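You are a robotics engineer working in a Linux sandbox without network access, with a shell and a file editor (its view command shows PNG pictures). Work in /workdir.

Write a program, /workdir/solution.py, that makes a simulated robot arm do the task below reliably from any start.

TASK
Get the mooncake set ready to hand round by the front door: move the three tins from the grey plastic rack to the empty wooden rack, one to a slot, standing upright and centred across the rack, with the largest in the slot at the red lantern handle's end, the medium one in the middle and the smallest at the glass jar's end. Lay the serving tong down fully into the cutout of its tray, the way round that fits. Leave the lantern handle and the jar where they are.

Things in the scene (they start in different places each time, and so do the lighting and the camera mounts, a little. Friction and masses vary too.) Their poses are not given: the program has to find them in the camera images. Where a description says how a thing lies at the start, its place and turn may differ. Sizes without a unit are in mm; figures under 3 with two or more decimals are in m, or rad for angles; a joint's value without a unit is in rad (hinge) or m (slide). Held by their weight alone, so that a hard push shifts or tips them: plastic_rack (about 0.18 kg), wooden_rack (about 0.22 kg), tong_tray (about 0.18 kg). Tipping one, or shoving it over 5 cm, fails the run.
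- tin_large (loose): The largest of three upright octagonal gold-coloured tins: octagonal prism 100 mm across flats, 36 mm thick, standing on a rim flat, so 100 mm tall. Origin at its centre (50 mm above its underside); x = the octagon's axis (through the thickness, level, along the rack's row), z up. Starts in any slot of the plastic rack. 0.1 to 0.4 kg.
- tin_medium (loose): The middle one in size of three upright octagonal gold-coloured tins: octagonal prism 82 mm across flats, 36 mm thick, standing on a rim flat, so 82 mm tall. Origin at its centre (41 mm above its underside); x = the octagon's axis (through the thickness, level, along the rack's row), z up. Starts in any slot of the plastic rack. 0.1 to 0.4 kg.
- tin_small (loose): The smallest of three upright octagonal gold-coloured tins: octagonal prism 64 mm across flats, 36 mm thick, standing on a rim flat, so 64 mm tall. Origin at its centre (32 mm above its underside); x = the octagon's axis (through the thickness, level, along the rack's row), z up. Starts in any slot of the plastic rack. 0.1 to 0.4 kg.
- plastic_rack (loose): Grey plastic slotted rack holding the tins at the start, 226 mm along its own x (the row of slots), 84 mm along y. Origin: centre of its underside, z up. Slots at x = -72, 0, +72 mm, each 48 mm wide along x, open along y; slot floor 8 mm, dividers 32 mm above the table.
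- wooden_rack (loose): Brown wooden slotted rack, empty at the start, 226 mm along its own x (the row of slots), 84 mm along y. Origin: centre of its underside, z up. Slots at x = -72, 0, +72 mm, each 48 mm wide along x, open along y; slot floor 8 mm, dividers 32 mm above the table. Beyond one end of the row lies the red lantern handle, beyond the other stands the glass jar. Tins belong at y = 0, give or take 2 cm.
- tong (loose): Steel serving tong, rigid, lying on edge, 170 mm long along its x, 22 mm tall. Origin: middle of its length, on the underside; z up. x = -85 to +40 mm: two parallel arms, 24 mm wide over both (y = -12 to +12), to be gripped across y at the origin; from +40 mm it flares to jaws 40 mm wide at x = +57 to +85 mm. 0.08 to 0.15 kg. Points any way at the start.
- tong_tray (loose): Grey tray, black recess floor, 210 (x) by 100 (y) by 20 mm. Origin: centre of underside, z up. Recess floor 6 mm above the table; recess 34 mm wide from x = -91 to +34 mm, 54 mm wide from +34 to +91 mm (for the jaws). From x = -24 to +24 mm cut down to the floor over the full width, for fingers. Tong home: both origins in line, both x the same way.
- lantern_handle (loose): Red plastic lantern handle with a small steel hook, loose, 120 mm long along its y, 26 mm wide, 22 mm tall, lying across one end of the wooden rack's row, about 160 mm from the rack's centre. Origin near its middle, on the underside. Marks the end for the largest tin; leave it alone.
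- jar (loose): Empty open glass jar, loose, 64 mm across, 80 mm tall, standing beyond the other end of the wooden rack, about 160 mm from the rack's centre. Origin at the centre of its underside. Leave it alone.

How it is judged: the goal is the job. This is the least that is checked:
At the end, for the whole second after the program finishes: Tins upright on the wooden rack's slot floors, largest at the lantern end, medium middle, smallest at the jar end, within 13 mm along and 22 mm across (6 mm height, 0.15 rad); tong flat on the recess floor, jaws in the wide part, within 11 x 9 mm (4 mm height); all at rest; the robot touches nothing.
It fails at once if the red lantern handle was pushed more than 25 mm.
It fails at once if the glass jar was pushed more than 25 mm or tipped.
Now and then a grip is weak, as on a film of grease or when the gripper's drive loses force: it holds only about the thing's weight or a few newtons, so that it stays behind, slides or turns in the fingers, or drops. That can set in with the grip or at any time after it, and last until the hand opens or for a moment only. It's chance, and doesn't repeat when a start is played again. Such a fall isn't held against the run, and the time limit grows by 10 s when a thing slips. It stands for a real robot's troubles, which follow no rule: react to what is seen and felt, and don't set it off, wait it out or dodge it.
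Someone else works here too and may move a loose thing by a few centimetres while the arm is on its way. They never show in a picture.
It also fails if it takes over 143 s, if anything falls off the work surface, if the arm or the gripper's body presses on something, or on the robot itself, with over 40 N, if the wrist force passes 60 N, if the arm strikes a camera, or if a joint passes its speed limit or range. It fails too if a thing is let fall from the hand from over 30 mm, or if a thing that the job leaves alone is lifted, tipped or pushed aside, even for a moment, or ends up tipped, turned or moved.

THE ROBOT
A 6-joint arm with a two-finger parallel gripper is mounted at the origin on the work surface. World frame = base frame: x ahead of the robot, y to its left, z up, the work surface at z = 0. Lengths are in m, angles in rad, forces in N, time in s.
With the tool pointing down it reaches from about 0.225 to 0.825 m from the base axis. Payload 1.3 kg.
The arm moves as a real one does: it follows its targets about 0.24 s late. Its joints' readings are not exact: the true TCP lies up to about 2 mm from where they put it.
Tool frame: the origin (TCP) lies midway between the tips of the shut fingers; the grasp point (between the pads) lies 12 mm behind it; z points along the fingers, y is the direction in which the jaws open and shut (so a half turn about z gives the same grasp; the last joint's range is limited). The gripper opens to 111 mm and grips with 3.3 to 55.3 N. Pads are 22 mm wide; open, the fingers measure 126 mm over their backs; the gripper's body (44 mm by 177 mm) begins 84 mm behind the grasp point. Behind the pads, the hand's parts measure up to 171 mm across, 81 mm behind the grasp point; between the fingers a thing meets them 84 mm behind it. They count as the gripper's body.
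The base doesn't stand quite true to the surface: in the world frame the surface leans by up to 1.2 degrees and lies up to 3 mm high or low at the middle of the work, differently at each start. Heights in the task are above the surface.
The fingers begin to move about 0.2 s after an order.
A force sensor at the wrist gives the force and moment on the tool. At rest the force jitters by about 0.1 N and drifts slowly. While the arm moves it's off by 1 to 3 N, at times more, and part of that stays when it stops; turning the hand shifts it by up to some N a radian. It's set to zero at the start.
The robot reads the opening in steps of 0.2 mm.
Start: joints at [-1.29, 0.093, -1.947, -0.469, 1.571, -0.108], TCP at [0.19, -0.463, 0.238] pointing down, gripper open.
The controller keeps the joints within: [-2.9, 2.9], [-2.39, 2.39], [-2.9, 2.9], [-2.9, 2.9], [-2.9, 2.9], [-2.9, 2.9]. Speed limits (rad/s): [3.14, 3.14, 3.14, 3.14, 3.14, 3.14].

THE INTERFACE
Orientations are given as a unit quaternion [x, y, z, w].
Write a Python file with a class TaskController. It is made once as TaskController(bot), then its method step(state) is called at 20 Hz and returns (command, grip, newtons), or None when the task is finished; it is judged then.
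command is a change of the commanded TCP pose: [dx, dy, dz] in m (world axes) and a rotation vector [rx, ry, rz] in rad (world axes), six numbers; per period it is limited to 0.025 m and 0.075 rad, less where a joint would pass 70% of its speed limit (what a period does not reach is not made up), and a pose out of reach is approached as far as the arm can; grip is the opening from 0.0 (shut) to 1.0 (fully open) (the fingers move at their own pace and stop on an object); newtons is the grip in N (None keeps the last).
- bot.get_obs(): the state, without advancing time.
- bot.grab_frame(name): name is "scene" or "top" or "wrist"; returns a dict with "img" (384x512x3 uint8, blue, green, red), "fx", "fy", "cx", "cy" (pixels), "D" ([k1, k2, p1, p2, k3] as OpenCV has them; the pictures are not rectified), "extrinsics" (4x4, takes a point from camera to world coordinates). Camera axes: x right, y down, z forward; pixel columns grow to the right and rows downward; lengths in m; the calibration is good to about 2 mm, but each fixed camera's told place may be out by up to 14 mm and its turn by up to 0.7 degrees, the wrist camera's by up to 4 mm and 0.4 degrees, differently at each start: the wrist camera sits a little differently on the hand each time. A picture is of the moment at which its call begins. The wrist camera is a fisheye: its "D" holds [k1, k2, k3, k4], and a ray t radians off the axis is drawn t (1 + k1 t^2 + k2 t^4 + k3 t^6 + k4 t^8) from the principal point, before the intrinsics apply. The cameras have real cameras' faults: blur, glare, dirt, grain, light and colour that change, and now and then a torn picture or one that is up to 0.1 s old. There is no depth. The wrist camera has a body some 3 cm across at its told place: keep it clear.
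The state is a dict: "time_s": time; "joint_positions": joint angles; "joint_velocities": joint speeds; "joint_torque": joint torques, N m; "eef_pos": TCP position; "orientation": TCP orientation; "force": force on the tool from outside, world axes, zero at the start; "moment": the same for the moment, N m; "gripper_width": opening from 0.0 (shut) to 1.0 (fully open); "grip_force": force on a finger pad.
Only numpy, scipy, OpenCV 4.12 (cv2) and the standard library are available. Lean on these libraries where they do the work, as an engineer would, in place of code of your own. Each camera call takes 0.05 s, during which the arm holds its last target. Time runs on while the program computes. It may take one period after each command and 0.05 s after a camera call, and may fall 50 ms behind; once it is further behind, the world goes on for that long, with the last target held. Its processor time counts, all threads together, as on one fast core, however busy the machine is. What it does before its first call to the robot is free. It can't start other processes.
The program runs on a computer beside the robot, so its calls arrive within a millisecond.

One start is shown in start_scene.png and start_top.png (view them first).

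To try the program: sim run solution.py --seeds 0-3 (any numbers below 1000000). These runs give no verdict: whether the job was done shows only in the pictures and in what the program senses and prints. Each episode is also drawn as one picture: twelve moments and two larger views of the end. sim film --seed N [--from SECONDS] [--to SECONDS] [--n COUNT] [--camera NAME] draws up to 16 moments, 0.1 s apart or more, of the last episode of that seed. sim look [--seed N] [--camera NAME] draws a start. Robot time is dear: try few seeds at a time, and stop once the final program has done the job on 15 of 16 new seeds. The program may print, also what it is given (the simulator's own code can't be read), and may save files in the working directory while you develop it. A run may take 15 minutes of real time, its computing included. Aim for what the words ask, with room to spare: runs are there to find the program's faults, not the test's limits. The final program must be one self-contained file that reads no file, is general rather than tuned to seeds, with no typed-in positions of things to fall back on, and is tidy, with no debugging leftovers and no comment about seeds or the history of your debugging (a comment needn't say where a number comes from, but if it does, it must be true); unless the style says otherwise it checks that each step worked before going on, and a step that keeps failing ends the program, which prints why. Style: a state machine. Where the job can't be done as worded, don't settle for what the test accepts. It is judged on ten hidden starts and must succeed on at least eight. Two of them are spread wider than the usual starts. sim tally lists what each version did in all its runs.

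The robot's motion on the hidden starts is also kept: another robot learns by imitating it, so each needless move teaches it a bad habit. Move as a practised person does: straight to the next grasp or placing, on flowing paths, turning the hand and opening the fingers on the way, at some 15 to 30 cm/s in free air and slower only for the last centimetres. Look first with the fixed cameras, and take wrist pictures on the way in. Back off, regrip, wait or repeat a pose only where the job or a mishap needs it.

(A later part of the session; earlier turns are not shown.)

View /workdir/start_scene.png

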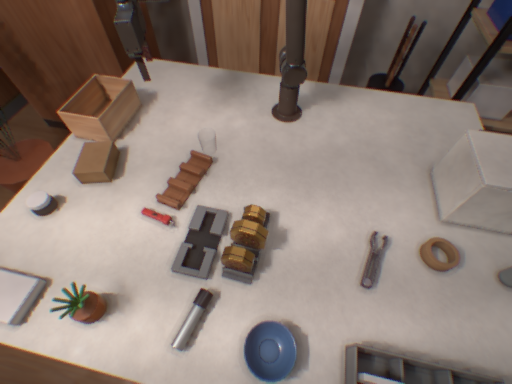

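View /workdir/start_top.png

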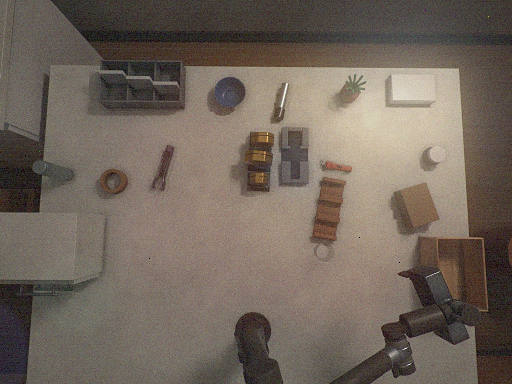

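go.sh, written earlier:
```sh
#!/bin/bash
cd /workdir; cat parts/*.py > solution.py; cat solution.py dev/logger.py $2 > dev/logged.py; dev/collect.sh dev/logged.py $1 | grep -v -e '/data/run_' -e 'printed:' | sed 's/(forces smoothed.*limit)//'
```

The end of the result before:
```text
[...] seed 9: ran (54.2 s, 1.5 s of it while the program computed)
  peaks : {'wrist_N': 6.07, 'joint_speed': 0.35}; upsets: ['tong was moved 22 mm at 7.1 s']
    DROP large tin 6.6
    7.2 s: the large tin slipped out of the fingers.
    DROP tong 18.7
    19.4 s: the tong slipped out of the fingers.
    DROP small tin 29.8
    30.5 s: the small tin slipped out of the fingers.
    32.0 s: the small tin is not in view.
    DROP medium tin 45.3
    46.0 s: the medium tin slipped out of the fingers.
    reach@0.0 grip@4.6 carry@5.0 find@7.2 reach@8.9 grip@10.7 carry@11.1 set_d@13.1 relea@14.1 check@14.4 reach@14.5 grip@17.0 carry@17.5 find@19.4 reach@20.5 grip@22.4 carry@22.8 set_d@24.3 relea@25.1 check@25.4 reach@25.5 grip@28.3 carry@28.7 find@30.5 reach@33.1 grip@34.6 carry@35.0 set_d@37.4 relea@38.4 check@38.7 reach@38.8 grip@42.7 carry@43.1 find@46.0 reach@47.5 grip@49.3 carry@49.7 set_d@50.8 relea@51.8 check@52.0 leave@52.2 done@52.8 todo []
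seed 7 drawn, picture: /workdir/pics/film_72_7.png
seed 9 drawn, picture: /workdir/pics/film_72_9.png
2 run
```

```bash
cd /workdir && cat parts/*.py > solution.py && wc -l solution.py && cat parts/a_geom.py parts/b_vision.py
```

```bash
cd /workdir && cat parts/c_coarse.py parts/d_arm.py parts/e_plan.py
```

```bash
cd /workdir && cat parts/f_ctrl.py; cat dev/go.sh dev/logger.py dev/drop.py
```

```bash
cd /workdir && python3 dev/ends.py 7 9; python3 dev/tr.py 7 16.3 17.8 | cut -c1-200
```

```text
1329 solution.py
"""Moves three tins to the wooden rack in order of size and lays the tong in its tray.

The fixed cameras find the things, the wrist camera refines each pose on the way in by fitting the
edges of a solid model, and a state machine picks, carries, sets down and checks one thing at a time.
Lengths are in m, angles in rad, forces in N. A pose is a 4x4 matrix.
"""
import itertools
from collections import deque
from dataclasses import dataclass, replace
from enum import Enum, auto

import cv2
import numpy as np
from scipy import fft
from scipy.spatial.transform import Rotation

cv2.setNumThreads(1)

MM = 1e-3
UP = np.array([0.0, 0.0, 1.0])
TIN_SIZE = {"large tin": 100 * MM, "medium tin": 82 * MM, "small tin": 64 * MM}
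TIN_THICKNESS = 36 * MM
SLOT_PITCH, SLOT_FLOOR, TRAY_FLOOR = 72 * MM, 8 * MM, 6 * MM
GRIPPER_SPAN = 111 * MM
PLASTIC, WOOD, TRAY, TONG, HANDLE, JAR = "plastic rack", "wooden rack", "tray", "tong", "lantern handle", "jar"


# ---------------------------------------------------------------- geometry

def wrap(angle):
    return (angle + np.pi) % (2 * np.pi) - np.pi


def pose(position=(0, 0, 0), rotvec=(0, 0, 0)):
    T = np.eye(4)
    T[:3, :3] = cv2.Rodrigues(np.array(rotvec, float))[0]
    T[:3, 3] = position
    return T


def level(x, y, z, yaw=0.0):
    return pose((x, y, z), (0, 0, yaw))


def yaw_of(T):
    return np.arctan2(T[1, 0], T[0, 0])


def apply(T, points):
    return points @ T[:3, :3].T + T[:3, 3]


def nudged(T, shift=(0, 0, 0), turn=(0, 0, 0)):
    """T shifted, and turned about its own origin, in world axes."""
    out = pose(T[:3, 3] + shift, turn)
    out[:3, :3] = out[:3, :3] @ T[:3, :3]
    return out


def rotvec_between(A, B):
    return Rotation.from_matrix(B[:3, :3] @ A[:3, :3].T).as_rotvec()


def half_turned(T):
    return T @ level(0, 0, 0, np.pi)


def tilt_of(T):
    return np.arccos(np.clip(T[2, 2], -1, 1))


def tin_symmetries(T):
    """The same tin, with each of its eight flats in turn as the top."""
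    return [T @ pose(rotvec=(k * np.pi / 4, 0, 0)) for k in range(8)]


def in_slot(rack, slot, tin):
    return rack @ pose((slot * SLOT_PITCH, 0, SLOT_FLOOR + TIN_SIZE[tin] / 2))


def unit(v):
    return v / np.maximum(np.linalg.norm(v, axis=-1, keepdims=True), 1e-12)


def prism(outline, z0, z1):
    """Corners (2, n, 3) of a convex, anticlockwise outline extruded along z; given in mm."""
    return np.array([[(x, y, z) for x, y in outline] for z in (z0, z1)], float) * MM


def box(x0, x1, y0, y1, z0, z1):
    (x0, x1), (y0, y1) = sorted((x0, x1)), sorted((y0, y1))
    return prism([(x0, y0), (x1, y0), (x1, y1), (x0, y1)], z0, z1)


def polygon(across, sides, x=0.0):
    angles = (np.arange(sides) + 0.5) * 2 * np.pi / sides
    return np.c_[np.cos(angles), np.sin(angles)] * across / 2 / np.cos(np.pi / sides) + (x, 0)


class Model:
    """A union of convex prisms, with points sampled along the edges that show on its surface."""

    def __init__(self, prisms, spacing=5 * MM, chroma=1.0, upright_edges=True):
        self.prisms, self.spacing, self.chroma = prisms, spacing, chroma
        self.corners = np.vstack([p.reshape(-1, 3) for p in prisms])
        self.radius = np.linalg.norm(self.corners, axis=1).max()
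        planes, samples = [], []
        for low, high in prisms:
            axis = unit(high[0] - low[0])
            side = unit(np.cross(np.roll(low, -1, 0) - low, axis))
            faces = np.c_[np.vstack([side, axis, -axis]),
                          np.r_[(side * low).sum(1), axis @ high[0], -axis @ low[0]]]
            planes.append(faces)
            for i in range(len(low)):
                j = (i + 1) % len(low)
                for a, b, n1, n2 in ((low[i], low[j], side[i], -axis), (high[i], high[j], side[i], axis),
                                     (low[j], high[j], side[i], side[j])):
                    count = np.clip(round(np.linalg.norm(b - a) / spacing), 1, 18)
                    for k in range(count):
                        samples.append(np.r_[a + (b - a) * (k + 0.5) / count, unit(b - a), n1, n2])
        self.planes = np.vstack(planes)
        self.starts = np.cumsum([0] + [len(p) for p in planes[:-1]])
        p, t, n1, n2 = np.array(samples).reshape(-1, 4, 3).transpose(1, 0, 2)
        beside = [self.contains(p + 0.3 * MM * (a * n1 + b * n2)) for a, b in ((1, -1), (-1, 1), (1, 1))]
        keep = ~beside[0] & ~beside[1] | (beside[0] ^ beside[1]) & beside[2]     # an outer edge, or an inner one
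        keep &= upright_edges | (np.abs(t[:, 2]) < 0.5)
        self.points, self.tangents = p[keep], t[keep]

    def contains(self, points):
        outside = points @ self.planes[:, :3].T - self.planes[:, 3]
        return (np.maximum.reduceat(outside, self.starts, axis=1) < 0).any(1)

    def blocks(self, eye, points, grow=-0.1 * MM):
        """Whether the solid, grown by a margin, lies on the line of sight from the eye to each point."""
        gap = self.planes[:, 3] + grow - self.planes[:, :3] @ eye
        rate = (points - eye) @ self.planes[:, :3].T
        rate[np.abs(rate) < 1e-12] = 1e-12
        t = gap / rate
        enter = np.maximum.reduceat(np.where(rate < 0, t, 0.0), self.starts, axis=1)
        leave = np.minimum.reduceat(np.where(rate > 0, t, 1.0), self.starts, axis=1)
        return (enter < leave).any(1)


def tin_prism(size):
    return prism(polygon(size / MM, 8), -18, 18)[..., [2, 0, 1]]


def rack_model(walls, half_length=113, half_width=42, height=32, chroma=1.0):
    dividers = [box(s * a, s * b, -half_width, half_width, 8, height) for a, b in walls for s in (1, -1)]
    return Model([box(-half_length, half_length, -half_width, half_width, 0, 8)] + dividers, 6 * MM, chroma)


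def tray_model():
    walls = [(-105, -24, 17), (24, 34, 17), (34, 105, 27)]
    return Model([box(-105, 105, -50, 50, 0, 6), box(-105, -91, -17, 17, 6, 20), box(91, 105, -27, 27, 6, 20)]
                 + [box(a, b, s * y, s * 50, 6, 20) for a, b, y in walls for s in (1, -1)], 6 * MM)


def tong_model():
    parts = [prism(polygon(21, 12, x=-75.5), 0, 22), box(21, 25, -9, 9, 2, 20)]
    for s in (1, -1):
        flare = [(40, s * 9), (57, s * 17), (57, s * 20), (40, s * 12)][::s]
        parts += [box(-85, 40, s * 9, s * 12, 0, 22), prism(flare, 0, 22), box(57, 85, s * 17, s * 20, 0, 22),
                  box(82, 85, s * 10, s * 17, 0, 22)]
    return Model(parts, 2.5 * MM, upright_edges=False)


def finger_model(s):
    """One finger in the tool frame with the gripper shut, as measured in wrist pictures."""
    blade = [(s * 4, 0), (s * 4, -70), (s * 11.4, -70), (s * 7.8, 0)][::s]
    parts = [box(-10.1, 10.1, s * 0.8, s * 4, -53, -2.8), prism(blade, -10.2, 10.2)[..., [2, 0, 1]]]
    return Model([part + (0, 0.6 * MM, 0) for part in parts], 2 * MM)


FINGERS = {s: finger_model(s) for s in (1, -1)}
HAND_BODY = Model([box(-24, 24, -95, 95, -150, -104)], spacing=1.0)
MODELS = {name: Model([tin_prism(size)], 4 * MM, 2.0) for name, size in TIN_SIZE.items()}
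MODELS.update({
    PLASTIC: rack_model([(24, 28), (44, 48), (96, 100)]),
    WOOD: rack_model([(24.5, 47.5), (97.3, 111.5)], 111.5, 41.4, 29.5, 2.0),    # as it looks: its edges are rounded
    TRAY: tray_model(),
    TONG: tong_model(),
    HANDLE: Model([box(-13, 13, -60, 60, 0, 22)]),
    JAR: Model([prism(polygon(64, 12), 0, 80)]),
})


# ---------------------------------------------------------------- fitting models to pictures

class View:
    """One picture: its projection, and its edges."""
    LOG = np.log(np.arange(256) + 14.0).astype(np.float32)

    def __init__(self, frame, fisheye):
        self.camera = np.array(frame["extrinsics"], float)
        self.focal = np.array([frame["fx"], frame["fy"]])
        self.centre = np.array([frame["cx"], frame["cy"]])
        self.distortion = np.array(frame["D"], float)
        self.fisheye = fisheye
        self.size = np.array(frame["img"].shape[1::-1])
        self.log = cv2.GaussianBlur(cv2.LUT(frame["img"], self.LOG), (5, 5), 0.7)
        self.edge_maps = {}

    @property
    def eye(self):
        return self.camera[:3, 3]

    def project(self, points):
        local = (points - self.eye) @ self.camera[:3, :3]
        xy = local[..., :2] / np.maximum(local[..., 2:], 1e-3)
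        r2 = (xy * xy).sum(-1, keepdims=True) + 1e-12
        if self.fisheye:
            t = np.arctan(np.sqrt(r2))
            xy = xy * t * np.polyval([*self.distortion[3::-1], 1], t * t) / np.sqrt(r2)
        else:
            k1, k2, p1, p2, k3 = self.distortion
            xy = xy * (np.polyval([k3, k2, k1, 1], r2) + 2 * (xy @ [p2, p1])[..., None]) + r2 * [p2, p1]
        return xy * self.focal + self.centre

    def jacobian(self, points):
        """Pixels, and their change (n, 3, 2) with a shift of each point along the world's axes."""
        uv = self.project(points[:, None] + np.vstack([np.zeros(3), 1e-4 * np.eye(3)]))
        return uv[:, 0], (uv[:, 1:] - uv[:, :1]) / 1e-4

    def edges(self, chroma):
        """Edge strength times the cosine and sine of twice the edge's direction, sharp and ever more blurred.

        Strength is relative to the neighbourhood's, which favours true edges over soft shadows.
        """
        if chroma not in self.edge_maps:
            mix = np.array([[1 / 3, 1 / 3, 1 / 3], [0, -0.5, 0.5], [-0.5, 0.5, 0]], np.float32)
            mix[1:] *= chroma
            image = cv2.transform(self.log, mix)
            gx, gy = (cv2.Scharr(image, -1, dx, 1 - dx, scale=1 / 32) for dx in (1, 0))
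            xx, yy, xy = (cv2.transform(a * b, np.ones((1, 3), np.float32)) for a, b in ((gx, gx), (gy, gy), (gx, gy)))
            power = xx + yy
            scale = 1 / (power + 1.5 * cv2.blur(power, (7, 7)) + 3 * np.median(power[::8, ::8]) + np.float32(5e-5))
            sharp = cv2.merge([(xx - yy) * scale, 2 * xy * scale])
            soft = cv2.GaussianBlur(sharp, (5, 5), 0.7)
            self.edge_maps[chroma] = sharp, soft, cv2.GaussianBlur(soft, (0, 0), 1.6) if self.fisheye else soft
        return self.edge_maps[chroma]

    def hidden(self, points, others):
        """Which points lie outside the picture, or behind one of the other solids."""
        hidden = (np.abs(self.project(points) - self.size / 2) > self.size / 2 - 4).any(1)
        for other, T in others:
            inverse = np.linalg.inv(T)
            hidden |= other.blocks(apply(inverse, self.eye), apply(inverse, points), grow=1 * MM)
        return hidden

    def visible(self, model, T, others):
        """World points and tangents of the model's edges that neither it nor the others hide."""
        seen = np.flatnonzero(~model.blocks(apply(np.linalg.inv(T), self.eye), model.points))
        points = apply(T, model.points[seen])
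        keep = ~self.hidden(points, others)
        return points[keep], model.tangents[seen][keep] @ T[:3, :3].T


def sample(image, u, v, interpolation=cv2.INTER_LINEAR):
    return cv2.remap(image, u.astype(np.float32, copy=False), v.astype(np.float32, copy=False), interpolation)


def edge_normals(jacobian, tangents):
    """Each edge's normal in the picture, and the cosine and sine of twice its direction."""
    t = unit(np.einsum("nij,ni->nj", jacobian, tangents))
    normal = np.c_[-t[:, 1], t[:, 0]]
    return normal, np.c_[normal[:, 0] ** 2 - normal[:, 1] ** 2, 2 * normal[:, 0] * normal[:, 1]].astype(np.float32)


def quadratic_terms(axis):
    x, y = (grid.ravel() for grid in np.meshgrid(axis, axis, indexing="ij"))
    return np.c_[np.ones(len(x)), x, y, x * x, x * y, y * y]


def search(view, model, T, others, reach, turn, count, axes=np.eye(3), fine=False):
    """The likeliest poses up to `reach` from T along the first two axes and `turn` about the third."""
    points, tangents = view.visible(model, T, others)
    if len(points) < 15:
        return []
    chosen = np.random.default_rng(0).permutation(len(points))[:260 if fine else 150]
    points, tangents = points[chosen], tangents[chosen]
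    step = (1.5 if fine else 3) * MM
    axis = np.arange(-round(reach / step), round(reach / step) + 1) * step
    shifts = quadratic_terms(axis / reach).astype(np.float32)
    knots = quadratic_terms(np.array([-0.8, 0, 0.8]))
    knot_shifts, interpolate = reach * knots[:, None, 1:3] @ axes[:, :2].T, np.linalg.pinv(knots)
    yaws = np.linspace(-turn, turn, 2 * round(turn * model.radius / (2 * step)) + 1)
    field = view.edges(model.chroma)[1 if fine else 2]
    scores = []
    for yaw in yaws:
        moved = nudged(T, turn=yaw * axes[:, 2]) @ np.linalg.inv(T)
        turned = apply(moved, points)
        doubled = edge_normals(view.jacobian(turned)[1], tangents @ moved[:3, :3].T)[1]
        u, v = (interpolate @ view.project(turned + knot_shifts).transpose(2, 0, 1)).astype(np.float32)
        found = sample(field, shifts @ u, shifts @ v, cv2.INTER_NEAREST)
        scores.append(found.reshape(len(shifts), -1) @ doubled.ravel())
    scores = np.array(scores).reshape(len(yaws), len(axis), len(axis))
    best = []
    for _ in range(count):
        k, i, j = np.unravel_index(scores.argmax(), scores.shape)
        best.append(nudged(T, axes @ (axis[i], axis[j], 0), yaws[k] * axes[:, 2]))
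        scores[max(k - 2, 0):k + 3, max(i - 1, 0):i + 2, max(j - 1, 0):j + 2] = -np.inf
    return best


def refine(view, model, T, others, freedom, axes=np.eye(3), rough=True):
    """Pulls the model's edges on to the picture's; returns the pose and how well the edges then agree.

    `freedom` is how far T may be out (three shifts, three turns) along the columns of `axes`.
    """
    points, tangents = view.visible(model, T, others)
    if len(points) < 15:
        return T, 0.0
    field = view.edges(model.chroma)[0]
    offsets = np.arange(-7, 7.1, 0.5, dtype=np.float32)
    freedom = np.asarray(freedom, float)
    total = np.zeros(6)
    for blurs in ((2.5, 2.5, 1.8, 1.8) if view.fisheye and rough else (1.2, 1.2), (1.3, 1.0, 1.0, 0.8, 0.8)):
        uv, jacobian = view.jacobian(points)
        normal, doubled = edge_normals(jacobian, tangents)
        found = sample(field, uv[:, :1] + normal[:, :1] * offsets, uv[:, 1:] + normal[:, 1:] * offsets)
        profile = np.einsum("nkc,nc->nk", found, doubled)
        strength = np.maximum(profile, 0) ** 2
        gradient = np.einsum("nij,nj->ni", jacobian, normal)
        A = np.c_[gradient @ axes, np.cross(points - T[:3, 3], gradient) @ axes] * freedom
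        delta = np.zeros(6)
        for blur in blurs:
            near = strength * np.exp(-0.5 * ((offsets - (A @ delta)[:, None]) / blur) ** 2)
            mass = near.sum(1) + 1e-9
            weight = 0.2 * mass / (mass + 0.3) / blur ** 2
            delta = np.linalg.solve((A.T * weight) @ A + np.eye(6), A.T @ (weight * (near @ offsets) / mass) - total)
        total += delta
        new = nudged(T, axes @ (delta * freedom)[:3], axes @ (delta * freedom)[3:])
        moved = new @ np.linalg.inv(T)
        points, tangents, T = apply(moved, points), tangents @ moved[:3, :3].T, new
    at_edge = np.abs(offsets - (A @ delta)[:, None]) < (1.0 if view.fisheye else 0.5)
    return T, float(((profile * at_edge).sum(1) / np.maximum(at_edge.sum(1), 1)).sum() / (len(points) + 10))


def resting(height, tilt=0.0):
    """The freedom of a thing at rest, whose height and tilt may be out by so much."""
    return 20 * MM, 20 * MM, height, tilt, tilt, 0.2


def polish(view, model, fit, others, freedom):
    """Searches finely round a fit, also a little nearer and farther: close parallel edges make false fits."""
    away = unit(fit[0][:3, 3] - view.eye)
    guesses = [guess for depth in (-5 * MM, 0, 5 * MM)
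               for guess in search(view, model, nudged(fit[0], depth * away), others, 13.5 * MM, 0.07, 1, fine=True)]
    return max([fit] + [refine(view, model, T, others, freedom, rough=False) for T in guesses], key=lambda option: option[1])


def best_fit(view, model, T, others, reach, turn, freedom, count):
    fits = [refine(view, model, guess, others, freedom)
            for guess in search(view, model, T, [], reach, turn, count)]
    return max(fits, key=lambda fit: fit[1], default=(T, 0.0))
```

```text

# ---------------------------------------------------------------- finding things with the fixed cameras

CELL = 5 * MM
MAP_X, MAP_Y = np.meshgrid(0.05 + CELL * np.arange(180), CELL * np.arange(-150, 150), indexing="ij")
IN_REACH = (np.abs(np.hypot(MAP_X, MAP_Y) - 0.53) < 0.31) & (MAP_X > 0.12)
AWKWARDNESS = 10 * ~IN_REACH + 4 * np.maximum(np.hypot(MAP_X, MAP_Y) - 0.73, 0) + 4 * np.maximum(np.abs(MAP_Y) - 0.48, 0)
MAP_YAWS = np.arange(24) * np.pi / 24


def sides(cue, weight, half_length, y0, y1):
    return [(cue, weight / 2, -half_length, half_length, a, b) for a, b in ((y0, y1), (-y1, -y0))]


def ends(cue, weight, x0, x1, half_width):
    return [(cue, weight / 2, a, b, -half_width, half_width) for a, b in ((x0, x1), (-x1, -x0))]


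# How each thing looks from above: (cue, weight, x0, x1, y0, y1), rectangles in mm in its own frame.
PATTERNS = {
    WOOD: [("brown", 1.5, -113, 113, -40, 40), *sides("brown", -1, 113, 50, 75), *ends("brown", -0.5, 120, 140, 42),
           *ends("red", 2, 145, 175, 45), ("gold", -1, -113, 113, -40, 40)],
    PLASTIC: [("gold", 0.7, -16, 16, -32, 32), *ends("gold", 1.4, 56, 88, 32), *ends("gold", -0.5, 26, 46, 42),
              *sides("gold", -1, 113, 60, 85), *ends("gold", -0.5, 105, 140, 42), ("busy", 0.3, -110, 110, -42, 42)],
    TRAY: [("grey", 1.5, -103, 103, -48, 48), *sides("grey", -1, 105, 56, 76), *ends("grey", -0.7, 111, 131, 50),
           ("busy", 0.5, -103, 103, -48, 48)],
    TONG: [("busy", 0.7, -85, 85, -14, 14), *sides("busy", -0.7, 85, 32, 50), *ends("busy", -0.3, 100, 120, 25),
           ("thin", 1, -85, 85, -14, 14), *sides("thin", -0.7, 85, 32, 50), *ends("thin", -0.3, 100, 120, 25),
           ("brown", -0.7, -85, 85, -14, 14), ("black", -8, -120, 120, -16, 16)],
}
PATTERN_HEIGHT = {WOOD: 20 * MM, PLASTIC: 60 * MM, TRAY: 15 * MM, TONG: 15 * MM}


def pattern_spectra(pattern):
    x, y = np.meshgrid(*(fft.fftfreq(n, 1 / n) * CELL / MM for n in MAP_X.shape), indexing="ij")
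    kernels = {cue: np.zeros((len(MAP_YAWS), *x.shape), np.float32) for cue, *_ in pattern}
    for k, yaw in enumerate(MAP_YAWS):
        u, v = x * np.cos(yaw) + y * np.sin(yaw), y * np.cos(yaw) - x * np.sin(yaw)
        for cue, weight, x0, x1, y0, y1 in pattern:
            inside = (x0 < u) & (u < x1) & (y0 < v) & (v < y1)
            kernels[cue][k] += weight * inside / inside.sum()
    return {cue: np.conj(fft.rfft2(kernel)) for cue, kernel in kernels.items()}


SPECTRA = {name: pattern_spectra(pattern) for name, pattern in PATTERNS.items()}


def cue_maps(view, height):
    """Colour and texture cues from 0 to 1, relative to the table round about, on a level plane."""
    uv = view.project(np.dstack([MAP_X, MAP_Y, np.full_like(MAP_X, height)])).astype(np.float32)
    log = cv2.remap(view.log, uv, None, cv2.INTER_LINEAR, borderMode=cv2.BORDER_REPLICATE)
    light = log.mean(2)
    table_light = cv2.blur(cv2.morphologyEx(cv2.blur(light, (5, 5)), cv2.MORPH_CLOSE, np.ones((29, 29))), (13, 13))
    table = (light > table_light - 0.15).astype(np.float32) + 1e-3
    relative = log - cv2.blur(log * table[..., None], (41, 41)) / cv2.blur(table, (41, 41))[..., None]
    blue, green, red = cv2.split(cv2.GaussianBlur(relative, (0, 0), 0.7))
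    detail = cv2.blur(np.abs(light - cv2.GaussianBlur(light, (0, 0), 1.2)), (3, 3))
    cues = {"brown": (red - green - 0.05) / 0.25,
            "red": (red - green - 1.5 * np.maximum(green - blue, 0) - 0.15) / 0.4,
            "gold": (green - blue - 0.7 * np.maximum(red - green, 0) - 0.03) / 0.25,
            "grey": np.minimum(-green / 0.4, 1) - np.maximum(np.abs(red - blue) + 0.3 * green - 0.1, 0) / 0.3,
            "thin": cv2.blur(cv2.morphologyEx(light, cv2.MORPH_BLACKHAT, np.ones((11, 11))) - 0.04, (3, 3)) / 0.15,
            "black": (-cv2.dilate(green, np.ones((4, 4))) - 0.55) / 0.25,
            "busy": (detail - np.percentile(detail[IN_REACH], 40)) / 0.035}
    return {cue: np.clip(value, 0, 1).astype(np.float32) for cue, value in cues.items()}


def footprint(name, T, margin):
    """The map cells that lie under a thing."""
    corners = apply(T, MODELS[name].corners)[:, :2]
    cells = np.round((corners - (MAP_X[0, 0], MAP_Y[0, 0])) / CELL).astype(np.int32)[:, ::-1]
    mask = cv2.fillConvexPoly(np.zeros(MAP_X.shape, np.uint8), cv2.convexHull(cells), 1)
    return cv2.distanceTransform(1 - mask, cv2.DIST_L2, 3) * CELL <= margin


def propose(name, views, known):
    """Where a thing's pattern matches best: its pose in each view, and how well it matches.

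    `known` holds, per view, the things already found. The views disagree by up to some centimetres.
    """
    scores = []
    for view, found in zip(views, known):
        cues = cue_maps(view, PATTERN_HEIGHT[name])
        free = np.ones(MAP_X.shape, bool)
        for other, T in found.items():
            if other != name:
                free &= ~footprint(other, T, (25 if other in TIN_SIZE else 12) * MM)
        scores.append(fft.irfft2(sum(spectrum * fft.rfft2(cues[cue] * free) for cue, spectrum in SPECTRA[name].items())))
    total = (scores[0] + [cv2.dilate(score, np.ones((17, 17))) for score in scores[1]]) / 2 - AWKWARDNESS
    k, i, j = np.unravel_index(total.argmax(), total.shape)
    near = (np.abs(MAP_X - MAP_X[i, j]) < 8.5 * CELL) & (np.abs(MAP_Y - MAP_Y[i, j]) < 8.5 * CELL)
    second = np.unravel_index(np.where(near, scores[1][k], -np.inf).argmax(), near.shape)
    return [level(MAP_X[cell], MAP_Y[cell], 0, MAP_YAWS[k]) for cell in ((i, j), second)], total[k, i, j]


def patch(view, T, xs, ys, z):
    """The log picture on a grid (y down, x across; mm) in a thing's frame."""
    x, y = np.meshgrid(xs, ys)
    return sample(view.log, *view.project(apply(T, np.dstack([x, y, np.full(x.shape, z)]) * MM)).transpose(2, 0, 1))


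def flare(view, T):
    """How much wider the tong's outline is at its +x end than at the other."""
    ys = np.arange(-40, 41, 2)
    light = patch(view, T, np.arange(-90, 91, 2), ys, 12).mean(2)
    contrast = np.abs(light - np.median(light[[0, 1, -2, -1]]))
    contrast = np.clip(contrast / np.percentile(contrast, 85) - 0.3, 1e-3, 0.5)
    back, front = (np.sqrt(np.cov(ys, aweights=end.sum(1), bias=True)) for end in (contrast[:, :25], contrast[:, -25:]))
    return (front - back) * MM


def redness(view, T):
    _, green, red = cv2.split(patch(view, T, np.arange(-20, 21, 5), np.arange(-40, 41, 10), 20))
    return np.percentile(red - green, 75)


def find_wood(views, guesses):
    """The wooden rack, with its x towards the lantern handle, and what stands at its ends."""
    end = level(160 * MM, 0, 0)
    racks = [refine(view, MODELS[WOOD], T, [], (3 * MM, 3 * MM, 0, 0, 0, 0.06))[0] for view, T in zip(views, guesses)]
    if sum(redness(view, T @ end) - redness(view, half_turned(T) @ end) for view, T in zip(views, racks)) < 0:
        racks = [half_turned(T) for T in racks]
    return [{WOOD: T, HANDLE: T @ end, JAR: half_turned(T) @ end} for T in racks]


def find_tray(views, guesses):
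    ways = [[best_fit(view, MODELS[TRAY], T, [], 15 * MM, 0.1, resting(0.0), 1) for view, T in zip(views, starts)]
            for starts in (guesses, map(half_turned, guesses))]
    return [{TRAY: T} for T, _ in max(ways, key=lambda fits: sum(agreement for _, agreement in fits))]


def find_tong(views, guesses):
    forwards = sum(flare(view, T) for view, T in zip(views, guesses)) > 0
    return [{TONG: T if forwards else half_turned(T)} for T in guesses]


def find_tins(views, guesses):
    """The plastic rack and its tins, in the order whose edges fit best."""
    options = []
    for order, full_rack in FULL_RACKS.items():
        poses, agreement = [], 0.0
        for view, guess in zip(views, guesses):
            rack = best_fit(view, full_rack, guess, [], 21 * MM, 0.1, resting(0.0), 1)[0]
            found = {PLASTIC: rack, **{tin: in_slot(rack, slot, tin) for slot, tin in enumerate(order, -1)}}
            for tin in order:
                others = [(MODELS[name], T) for name, T in found.items() if name != tin]
                found[tin], fit = refine(view, MODELS[tin], found[tin], others, (4 * MM, 6 * MM, 0, 0, 0, 0.03), rack[:3, :3])
                agreement += fit
            poses.append(found)
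        options.append((poses, agreement))
    return max(options, key=lambda option: option[1])[0]


FULL_RACKS = {order: Model([tin_prism(TIN_SIZE[tin]) + in_slot(np.eye(4), slot, tin)[:3, 3]
                            for slot, tin in enumerate(order, -1)] + [box(-113, 113, -42, 42, 0, 8)], 6 * MM, 2.0)
              for order in itertools.permutations(TIN_SIZE)}
FINDERS = {WOOD: find_wood, PLASTIC: find_tins, TRAY: find_tray, TONG: find_tong}


def survey(views):
    """Every thing's pose in each of the two fixed views, and the names of those that were not found."""
    known, missing = [{}, {}], []
    for name, finder in FINDERS.items():
        guesses, likeness = propose(name, views, known)
        if likeness < 0.6:
            missing.append(name)
        for poses, found in zip(known, finder(views, guesses)):
            poses.update(found)
    return known, missing


# ---------------------------------------------------------------- finding a thing that has fallen

def gold_spot(view, others, near):
    """The middle of the likeliest tin-sized patch of gold that the other solids do not explain, or None."""
    height = 35 * MM
    gold = np.maximum(cue_maps(view, height)["gold"] - 0.35, 0)
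    cells = np.nonzero(gold)
    gold[cells] *= ~view.hidden(np.c_[MAP_X[cells], MAP_Y[cells], np.full(len(cells[0]), height)], others)
    gold = cv2.morphologyEx(gold, cv2.MORPH_OPEN, np.ones((3, 3))) * IN_REACH
    amount = cv2.blur(gold, (15, 15))
    best = np.unravel_index((amount / (1 + np.hypot(MAP_X - near[0], MAP_Y - near[1]) / 0.15)).argmax(), gold.shape)
    if amount[best] < 0.04:
        return None
    gold *= np.hypot(MAP_X - MAP_X[best], MAP_Y - MAP_Y[best]) < 0.08
    return np.array([(gold * MAP_X).sum(), (gold * MAP_Y).sum(), gold.sum() * height]) / gold.sum()


def fit_best_of(view, model, guesses, others, reach, turn):
    """The best fit, free to tilt, from many rough guesses."""
    fits = sorted((best_fit(view, model, T, others, reach, turn, resting(10 * MM, 0.05), 1) for T in guesses),
                  key=lambda fit: -fit[1])[:6]
    for _ in range(3):
        fits = [refine(view, model, T, others, resting(10 * MM, 0.15)) for T, _ in fits]
    return max(fits, key=lambda fit: fit[1])


def fit_fallen_tin(view, name, spot, table, others):
    """A tin on the line of sight to a spot: upright, leaning or flat, on the table or on something low."""
    guesses = []
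    for lean, headings in ((0, 6), (0.4, 12), (0.8, 12), (1.2, 12), (np.pi / 2, 2)):
        for raised in (3 * MM, 22 * MM):
            height = table + raised + (TIN_SIZE[name] * np.cos(lean) + TIN_THICKNESS * np.sin(lean)) / 2
            x, y, z = view.eye + (spot - view.eye) * (height - view.eye[2]) / (spot[2] - view.eye[2])
            guesses += [level(x, y, z, k * np.pi / 6) @ pose(rotvec=(0, lean, 0)) for k in range(headings)]
    T, agreement = fit_best_of(view, MODELS[name], guesses, others, 24 * MM, 0.2)
    return max(tin_symmetries(T), key=lambda option: option[2, 2]), agreement


def fit_fallen_tong(view, near, table, others):
    guesses = [level(*near[:2], table + raised, k * np.pi / 6) for raised in (3 * MM, 18 * MM) for k in range(12)]
    return fit_best_of(view, MODELS[TONG], guesses, others, 69 * MM, 0.24)


# ---------------------------------------------------------------- moving the arm

POINTING_DOWN = pose(rotvec=(np.pi, 0, 0))
LAST_JOINT_LIMIT = 2.86
# The arm's dimensions, fitted to its joint and TCP readings.
SHOULDER_HEIGHT, SHOULDER_OFFSET, ARM_LENGTH, WRIST_LINK, TOOL_LENGTH = 0.2061, 0.0537, 0.7479, 0.1582, 0.2239
SPEED, BRAKING, ACCELERATION = 0.30, 0.55, 1.0
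LEVER = np.array([1, 1, 0, 0.22, 0.35, 0.35])      # weighs turns against level travel


def tool_pose(c):
    """The pose for coordinates x, y, z, yaw and a lean (a level rotation vector)."""
    return nudged(level(*c[:4]) @ POINTING_DOWN, turn=(c[4], c[5], 0))


def base_angle(c):
    wrist = c[:2] - TOOL_LENGTH * tool_pose(c)[:2, 2]
    return np.arctan2(wrist[1], wrist[0]) - np.arcsin(min(SHOULDER_OFFSET / np.linalg.norm(wrist), 1))


def attainable(c):
    """Whether the last joint has the range for these coordinates, and a leaning hand keeps the wrist high and in reach."""
    T = level(0, 0, 0, -base_angle(c)) @ tool_pose(c)
    last_joint = abs(c[3] - base_angle(c))
    if np.hypot(c[4], c[5]) < 0.3:
        return last_joint < LAST_JOINT_LIMIT - 0.04
    link = unit(np.array([-T[2, 2], 0, T[0, 2]]))
    x, _, z = T[:3, 3] - TOOL_LENGTH * T[:3, 2] - WRIST_LINK * link
    return last_joint < LAST_JOINT_LIMIT - 0.5 and z > 0.165 and 0.22 < np.hypot(x, z - SHOULDER_HEIGHT) < 0.95 * ARM_LENGTH


def coordinates(T, near_yaw=None):
    """The coordinates of a tool pose. Its yaw is unwrapped near `near_yaw`, or to suit the last joint."""
    axis = np.cross(-UP, T[:3, 2])
    lean = unit(axis) * np.arctan2(np.linalg.norm(axis), -T[2, 2])
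    c = np.r_[T[:3, 3], yaw_of(nudged(T, turn=-lean)), lean[:2]]
    near_yaw = base_angle(c) if near_yaw is None else near_yaw
    c[3] = near_yaw + wrap(c[3] - near_yaw)
    return c


def stopping_speed(distance, braking=BRAKING):
    ease = 0.14 * braking
    return np.sqrt(ease ** 2 + 2 * braking * max(distance, 0)) - ease


class Arm:
    """Steers a smooth reference pose, and trims the commands so that the hand really follows it."""
    DELAY, LAG, TRIM_TIME = 0.13, 0.135, 0.25

    def __init__(self, state):
        self.time = state["time_s"]
        self.read(state)
        self.forces = deque(maxlen=9)
        self.reference = coordinates(self.tool)
        self.velocity = np.zeros(6)
        self.sent = self.reference.copy()
        self.expected = np.array([self.sent, self.reference])
        self.history = deque([(-np.inf, self.expected.copy())], maxlen=20)
        self.trim = np.zeros(6)
        self.commanded_at = self.time

    def read(self, state):
        self.tool = np.eye(4)
        self.tool[:3, :3] = Rotation.from_quat(state["orientation"]).as_matrix()
        self.tool[:3, 3] = state["eef_pos"]
        self.opening = state["gripper_width"] * GRIPPER_SPAN
        self.squeeze = state["grip_force"]
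        self.force = np.array(state["force"], float)

    def update(self, state, trimming):
        """Takes in a reading. The trim is what the hand does beyond a delayed, lagging copy of the commands."""
        self.read(state)
        elapsed = state["time_s"] - self.time
        for t in np.arange(self.time + 0.0125, state["time_s"], 0.025):
            target = next((c for sent_at, c in reversed(self.history) if sent_at <= t - self.DELAY), self.history[0][1])
            self.expected += (target - self.expected) * (1 - np.exp(-0.025 / self.LAG))
        self.time = state["time_s"]
        self.actual = coordinates(self.tool, self.reference[3])
        self.forces.append(self.force)
        if trimming:
            time_constant = self.TRIM_TIME * (1 + (np.linalg.norm(self.velocity * LEVER) / 0.12) ** 2)
            self.trim += (self.actual - self.expected[0] - self.trim) * (1 - np.exp(-elapsed / time_constant))
        self.heading_for = self.reference + self.actual - self.expected[1]

    def push(self):
        """How the force on the hand has changed within the last few readings."""
        return self.forces[-1] - np.median(list(self.forces)[:5], axis=0)

    def halt(self):
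        """Stops where the hand is now, taking back the commands that it has not yet followed."""
        self.velocity[:] = 0
        self.reference = self.actual.copy()
        self.forces.clear()

    def command(self, now, velocity):
        """Speeds the reference towards a velocity; returns the step to command."""
        dt = np.clip(now - self.commanded_at, 0.05, 0.1)
        self.commanded_at = now
        change = velocity - self.velocity
        planar = LEVER > 0
        change[planar] *= min(1, ACCELERATION * dt / (np.linalg.norm(change * LEVER) + 1e-9))
        change[2] = np.clip(change[2], -ACCELERATION * dt, ACCELERATION * dt)
        self.velocity += change
        step = self.velocity * dt
        self.reference += step / max(1, np.linalg.norm(step[:3]) / 0.023, np.linalg.norm(step[3:]) / 0.07)
        self.reference[3] = np.clip(self.reference[3], *(base_angle(self.reference) + LAST_JOINT_LIMIT * np.array([-1, 1])))
        step = self.reference - self.trim - self.sent
        step /= max(1, np.linalg.norm(step[:3]) / 0.0249, np.linalg.norm(step[3:]) / 0.074)
        turn = rotvec_between(tool_pose(self.sent), tool_pose(self.sent + step))
        self.sent = self.sent + step
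        self.history.append((now, np.array([self.sent, self.reference])))
        return np.r_[step[:3], turn]


# ---------------------------------------------------------------- what is where

def hand_points(opening):
    """Points on the undersides of the fingers, the hand's body, the wrist and its camera, in the tool frame."""
    fingers = [(x, s * (opening / MM / 2 + y), 0) for x in (-11, 11) for y in (0, 8) for s in (1, -1)]
    body = [(x, y, -93) for x in (-22, 22) for y in range(-88, 89, 22)]
    wrist = [(x, y, z) for x, y in ((50, 0), (-50, 0), (0, 50), (0, -50)) for z in (-140, -185, -230)]
    return np.array(fingers + body + wrist + [(95, -11, -150)]) * MM


class World:
    """The things' poses, and the table's height as far as it has been measured."""

    def __init__(self, poses, clutter):
        self.poses, self.clutter = poses, clutter
        self.heights = {}
        self.plane = np.zeros(3)

    def table(self, xy):
        return self.plane @ (1, xy[0] - 0.5, xy[1])

    def measure_table(self, name):
        """Fits the table's plane again, with the height of a rack or the tray that was seen from close by."""
        x, y, z = self.poses[name][:3, 3]
        self.heights[name] = (1, x - 0.5, y, z)
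        rows = np.array(list(self.heights.values())) / (1.5 * MM)
        prior = np.diag(1 / np.array([3 * MM, 0.01, 0.01]) ** 2)
        self.plane = np.linalg.solve(rows[:, :3].T @ rows[:, :3] + prior, rows[:, :3].T @ rows[:, 3])

    def move(self, name, T):
        """Puts a thing where it was seen, and with it a rack's tins, or a tin's plastic rack and neighbours."""
        old = self.poses[name]
        if name == WOOD:
            self.poses.update({tin: T @ np.linalg.inv(old) @ self.poses[tin] for tin in self.tins_in(WOOD)})
        elif name in self.tins_in(PLASTIC):
            shift = (T - old)[:3, 3]
            self.poses.update({other: nudged(self.poses[other], shift) for other in [PLASTIC, *self.tins_in(PLASTIC)]})
        self.poses[name] = T

    def open_spot(self, name, near):
        """A place on the bare table, near by, with room to work on a thing."""
        taken = self.clutter.copy()
        for other, T in self.poses.items():
            if other != name:
                taken |= footprint(other, T, 0)
        room = cv2.distanceTransform((~taken).astype(np.uint8), cv2.DIST_L2, 3) * CELL
        merit = 5 * np.minimum(room, 0.15) - np.hypot(MAP_X - near[0], MAP_Y - near[1]) - AWKWARDNESS
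        cell = np.unravel_index((merit - 10 * (np.abs(np.hypot(MAP_X, MAP_Y) - 0.48) > 0.15)).argmax(), room.shape)
        xy = MAP_X[cell], MAP_Y[cell]
        return np.array([*xy, self.table(xy)])

    def tins_in(self, rack):
        to_rack = np.linalg.inv(self.poses[rack])
        return [tin for tin in TIN_SIZE if tin in self.poses
                and (np.abs(apply(to_rack, self.poses[tin][:3, 3])[:2]) < (0.1, 0.04)).all()]

    def solids(self, without=()):
        return [(MODELS[name], T) for name, T in self.poses.items() if name not in without and name != JAR]

    def clear_heights(self, path, points, margins):
        """For each set of tool coordinates, the lowest TCP height at which the points pass over everything.

        `margins` names the things to mind, and how far to keep to the side of each.
        """
        turns = Rotation.from_rotvec(np.c_[path[:, 4:], np.zeros(len(path))]) * Rotation.from_rotvec(path[:, 3:4] * UP)
        offsets = apply(POINTING_DOWN, points) @ turns.as_matrix().transpose(0, 2, 1)
        xy = offsets[..., :2] + path[:, None, :2]
        floor = np.full(xy.shape[:2], self.table(path[-1]))
        for name, margin in margins.items():
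            T = self.poses[name]
            axes = level(0, 0, 0, yaw_of(T) if abs(T[2, 0]) < 0.9 else np.arctan2(T[1, 1], T[0, 1]))[:2, :2]
            corners = apply(T, MODELS[name].corners)
            extent, local = corners[:, :2] @ axes, xy @ axes
            over = ((local > extent.min(0) - margin) & (local < extent.max(0) + margin)).all(-1)
            floor = np.where(over, np.maximum(floor, corners[:, 2].max()), floor)
        return (floor - offsets[..., 2]).max(1)


MIN_AGREEMENT, SURE_AGREEMENT = 0.18, 0.3


class Track:
    """A pose estimated from the latest wrist pictures; medians pass over torn or old ones."""

    def __init__(self, model, T):
        self.model, self.T = model, T
        self.fits = deque(maxlen=3)
        self.pictures = 0
        self.agreement = 0.0
        self.misses = 0

    def add(self, T, agreement):
        if agreement < MIN_AGREEMENT:
            self.misses += 1
            return
        self.fits.append(T)
        self.pictures += 1
        self.agreement, self.misses = agreement, 0
        shifts = np.array([fit[:3, 3] - T[:3, 3] for fit in self.fits])
        turns = np.array([rotvec_between(T, fit) for fit in self.fits])
        if len(self.fits) < 3:
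            self.T = T
        else:
            self.T = nudged(T, np.median(shifts, 0), np.median(turns, 0))

    def steady(self, tolerance=3 * MM):
        """Whether two of the last three pictures agree with the estimate."""
        near = [np.linalg.norm((fit - self.T)[:2, 3]) < tolerance
                and np.linalg.norm(rotvec_between(fit, self.T)) * self.model.radius < 1.5 * tolerance
                for fit in self.fits]
        return self.misses < 3 and sum(near) >= 2

    def follow(self, view, others, tilt=0.0):
        """Takes in a picture of a thing at rest, searching round about unless it is plainly still where it was."""
        freedom = resting(8 * MM, tilt)
        fit = refine(view, self.model, self.T, others, freedom)
        if self.pictures < 4 or not self.steady() or fit[1] < max(0.9 * self.agreement, SURE_AGREEMENT):
            rival = best_fit(view, self.model, self.T, others, 54 * MM, 0.3, freedom, 4)
            fit = polish(view, self.model, rival if rival[1] > fit[1] else fit, others, freedom)
        self.add(*fit)

    def follow_in_hand(self, view, tool, hand):
        """Takes in a picture of a thing in the fingers, where it can slide and turn only in the pads' plane."""
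        axes = tool[:3, [2, 0, 1]]
        freedom = (10 * MM, 10 * MM, 0.5 * MM, 0.005, 0.0, 0.15)
        T = tool @ self.T
        fits = [refine(view, self.model, T, hand, freedom, axes)]
        if fits[0][1] < max(0.85 * self.agreement, SURE_AGREEMENT):
            for depth in (0, 20 * MM):
                for guess in search(view, self.model, nudged(T, depth * axes[:, 0]), hand, 15 * MM, 0.4, 2, axes):
                    found, agreement = refine(view, self.model, guess, hand, freedom, axes)
                    fits.append((found, agreement - 0.04))
        T, agreement = max(fits, key=lambda fit: fit[1])
        self.add(np.linalg.inv(tool) @ T, agreement if agreement > 0.2 else 0.0)


# ---------------------------------------------------------------- deciding what to do

TONG_WIDTH, TONG_OPENING, TIN_OPENING = 24 * MM, 50 * MM, 58 * MM
TONG_GRASP = level(0, 0, 6 * MM) @ POINTING_DOWN
HOME_SLOT = {"large tin": 1, "medium tin": 0, "small tin": -1}


@dataclass
class Job:
    """One pick and place."""
    name: str
    start: np.ndarray       # the thing's pose
    grasp: np.ndarray       # the tool's pose in the thing's frame
    width: float            # what the fingers close on
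    opening: float          # how far they open to go round it
    support: str            # what the thing goes into, or None for the bare table
    place: np.ndarray       # its pose in the support's frame, or else the world's

    def destination(self, world):
        return world.poses[self.support] @ self.place if self.support else self.place


def home(name):
    """What a thing goes into, and its pose there."""
    if name == TONG:
        return TRAY, pose((0, 0, TRAY_FLOOR))
    return WOOD, in_slot(np.eye(4), HOME_SLOT[name], name)


def is_home(world, name, T):
    support, place = home(name)
    error = np.linalg.inv(world.poses[support] @ place) @ T
    x, y, z = np.abs(error[:3, 3])
    if name == TONG:
        return x < 8 * MM and y < 7 * MM and z < 7 * MM and abs(yaw_of(error)) < 0.1 and tilt_of(T) < 0.06
    return x < 10 * MM and y < 14 * MM and z < 7 * MM and tilt_of(T) < 0.1


def effort(world, job, yaw):
    """How far the hand must turn for a job, with a heavy charge for what is in its way; infinite if it can't be done."""
    path = np.array([coordinates(T @ job.grasp) for T in (job.start, job.destination(world))])
    if not all(map(attainable, path)):
        return np.inf
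    margins = {name: (15 if name in (JAR, HANDLE) else 3) * MM for name in world.poses if name != job.name}
    blocked = world.clear_heights(path[:1], hand_points(job.opening), margins)[0] > path[0, 2] + 3 * MM
    return abs(path[0, 3] - yaw) + abs(path[1, 3] - path[0, 3]) + 100 * blocked


def tong_jobs(world):
    """Straight to the tray; or, where the last joint can't turn so far in one go, turned on the table first."""
    T = world.poses[TONG]
    direct = [Job(TONG, T, TONG_GRASP @ level(0, 0, 0, turn), TONG_WIDTH, TONG_OPENING, *home(TONG))
              for turn in (0, np.pi)]
    yield direct
    spot = world.open_spot(TONG, T[:2, 3])
    across = np.arctan2(spot[1], spot[0]) + np.pi
    yield [replace(job, support=None, place=level(*spot, across + turn)) for job in direct for turn in (-0.7, 0.7)]


def tin_jobs(world, name):
    """By its faces to its slot. A tin that lies flat is first stood up, or moved to where there is room for that."""
    T, size = world.poses[name], TIN_SIZE[name]
    if abs(T[2, 0]) < np.sin(0.85):
        support, place = home(name)
        leaning = abs(T[2, 0]) > 0.15
        grasps = [level(0, 0, max(3 * MM, size / 2 - 42 * MM) + raised, turn) @ POINTING_DOWN
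                  for raised in (0, 10 * MM) for turn in (np.pi / 2, -np.pi / 2)]
        for pair in (grasps[:2], grasps[2:]):
            yield [Job(name, T, grasp, TIN_THICKNESS, TIN_OPENING + 14 * MM * leaning, support, way)
                   for grasp in pair for way in (place, half_turned(place))]
        return
    starts = tin_symmetries(T if T[2, 0] > 0 else half_turned(T))
    spot = world.open_spot(name, T[:2, 3])
    opening = min(size + 24 * MM, GRIPPER_SPAN)
    slanted = pose((5 * MM, 0, 0), (0, np.pi / 4, 0)) @ pose((0, 0, -12 * MM))
    yield [Job(name, start, slanted @ level(0, 0, 0, turn) @ POINTING_DOWN, size, opening, None,
               level(*(spot + size / 2 * UP), k * np.pi / 4))
           for start in starts for turn in (0, np.pi) for k in range(8)]
    from_above = pose((-5 * MM, 0, 0), (0, np.pi / 2, 0)) @ POINTING_DOWN
    yield [Job(name, start, from_above, size, opening, None,
               level(*(spot + TIN_THICKNESS / 2 * UP), yaw_of(start @ from_above)) @ pose(rotvec=(0, -np.pi / 2, 0)))
           for start in starts]


def plan(world, name, yaw):
    """The easiest job of the first kind that nothing obstructs, or else the least obstructed; None if there is none."""
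    best, least = None, np.inf
    for jobs in tong_jobs(world) if name == TONG else tin_jobs(world, name):
        efforts = [effort(world, job, yaw) for job in jobs]
        if min(efforts) < least - 50:
            best, least = jobs[np.argmin(efforts)], min(efforts)
        if least < 50:
            break
    return best


def tong_has_room(world, tins):
    """Whether the hand clears the tins, at the poses given, when it takes and lays the tong."""
    path = np.array([coordinates(T @ TONG_GRASP)
                     for T in (world.poses[TONG], world.poses[TRAY] @ home(TONG)[1])])
    heights = World(tins, None).clear_heights(path, hand_points(TONG_OPENING), dict.fromkeys(tins, 25 * MM))
    return (heights < 22 * MM).all()


def work_order(world, hand):
    """The end slots before the middle one; the tong where the hand has room for it and the way is shortest."""
    tins = ["large tin", "small tin", "medium tin"]
    poses = world.poses
    orders = []
    for done in range(4):
        places = {tin: in_slot(poses[WOOD], HOME_SLOT[tin], tin) if tin in tins[:done] else poses[tin] for tin in tins}
        order = tins[:done] + [TONG] + tins[done:]
        stops = [hand] + [poses[stop][:2, 3] for name in order for stop in (name, home(name)[0])]
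        orders.append((not tong_has_room(world, places), np.linalg.norm(np.diff(stops, axis=0), axis=1).sum(), order))
    return min(orders)[2]
```

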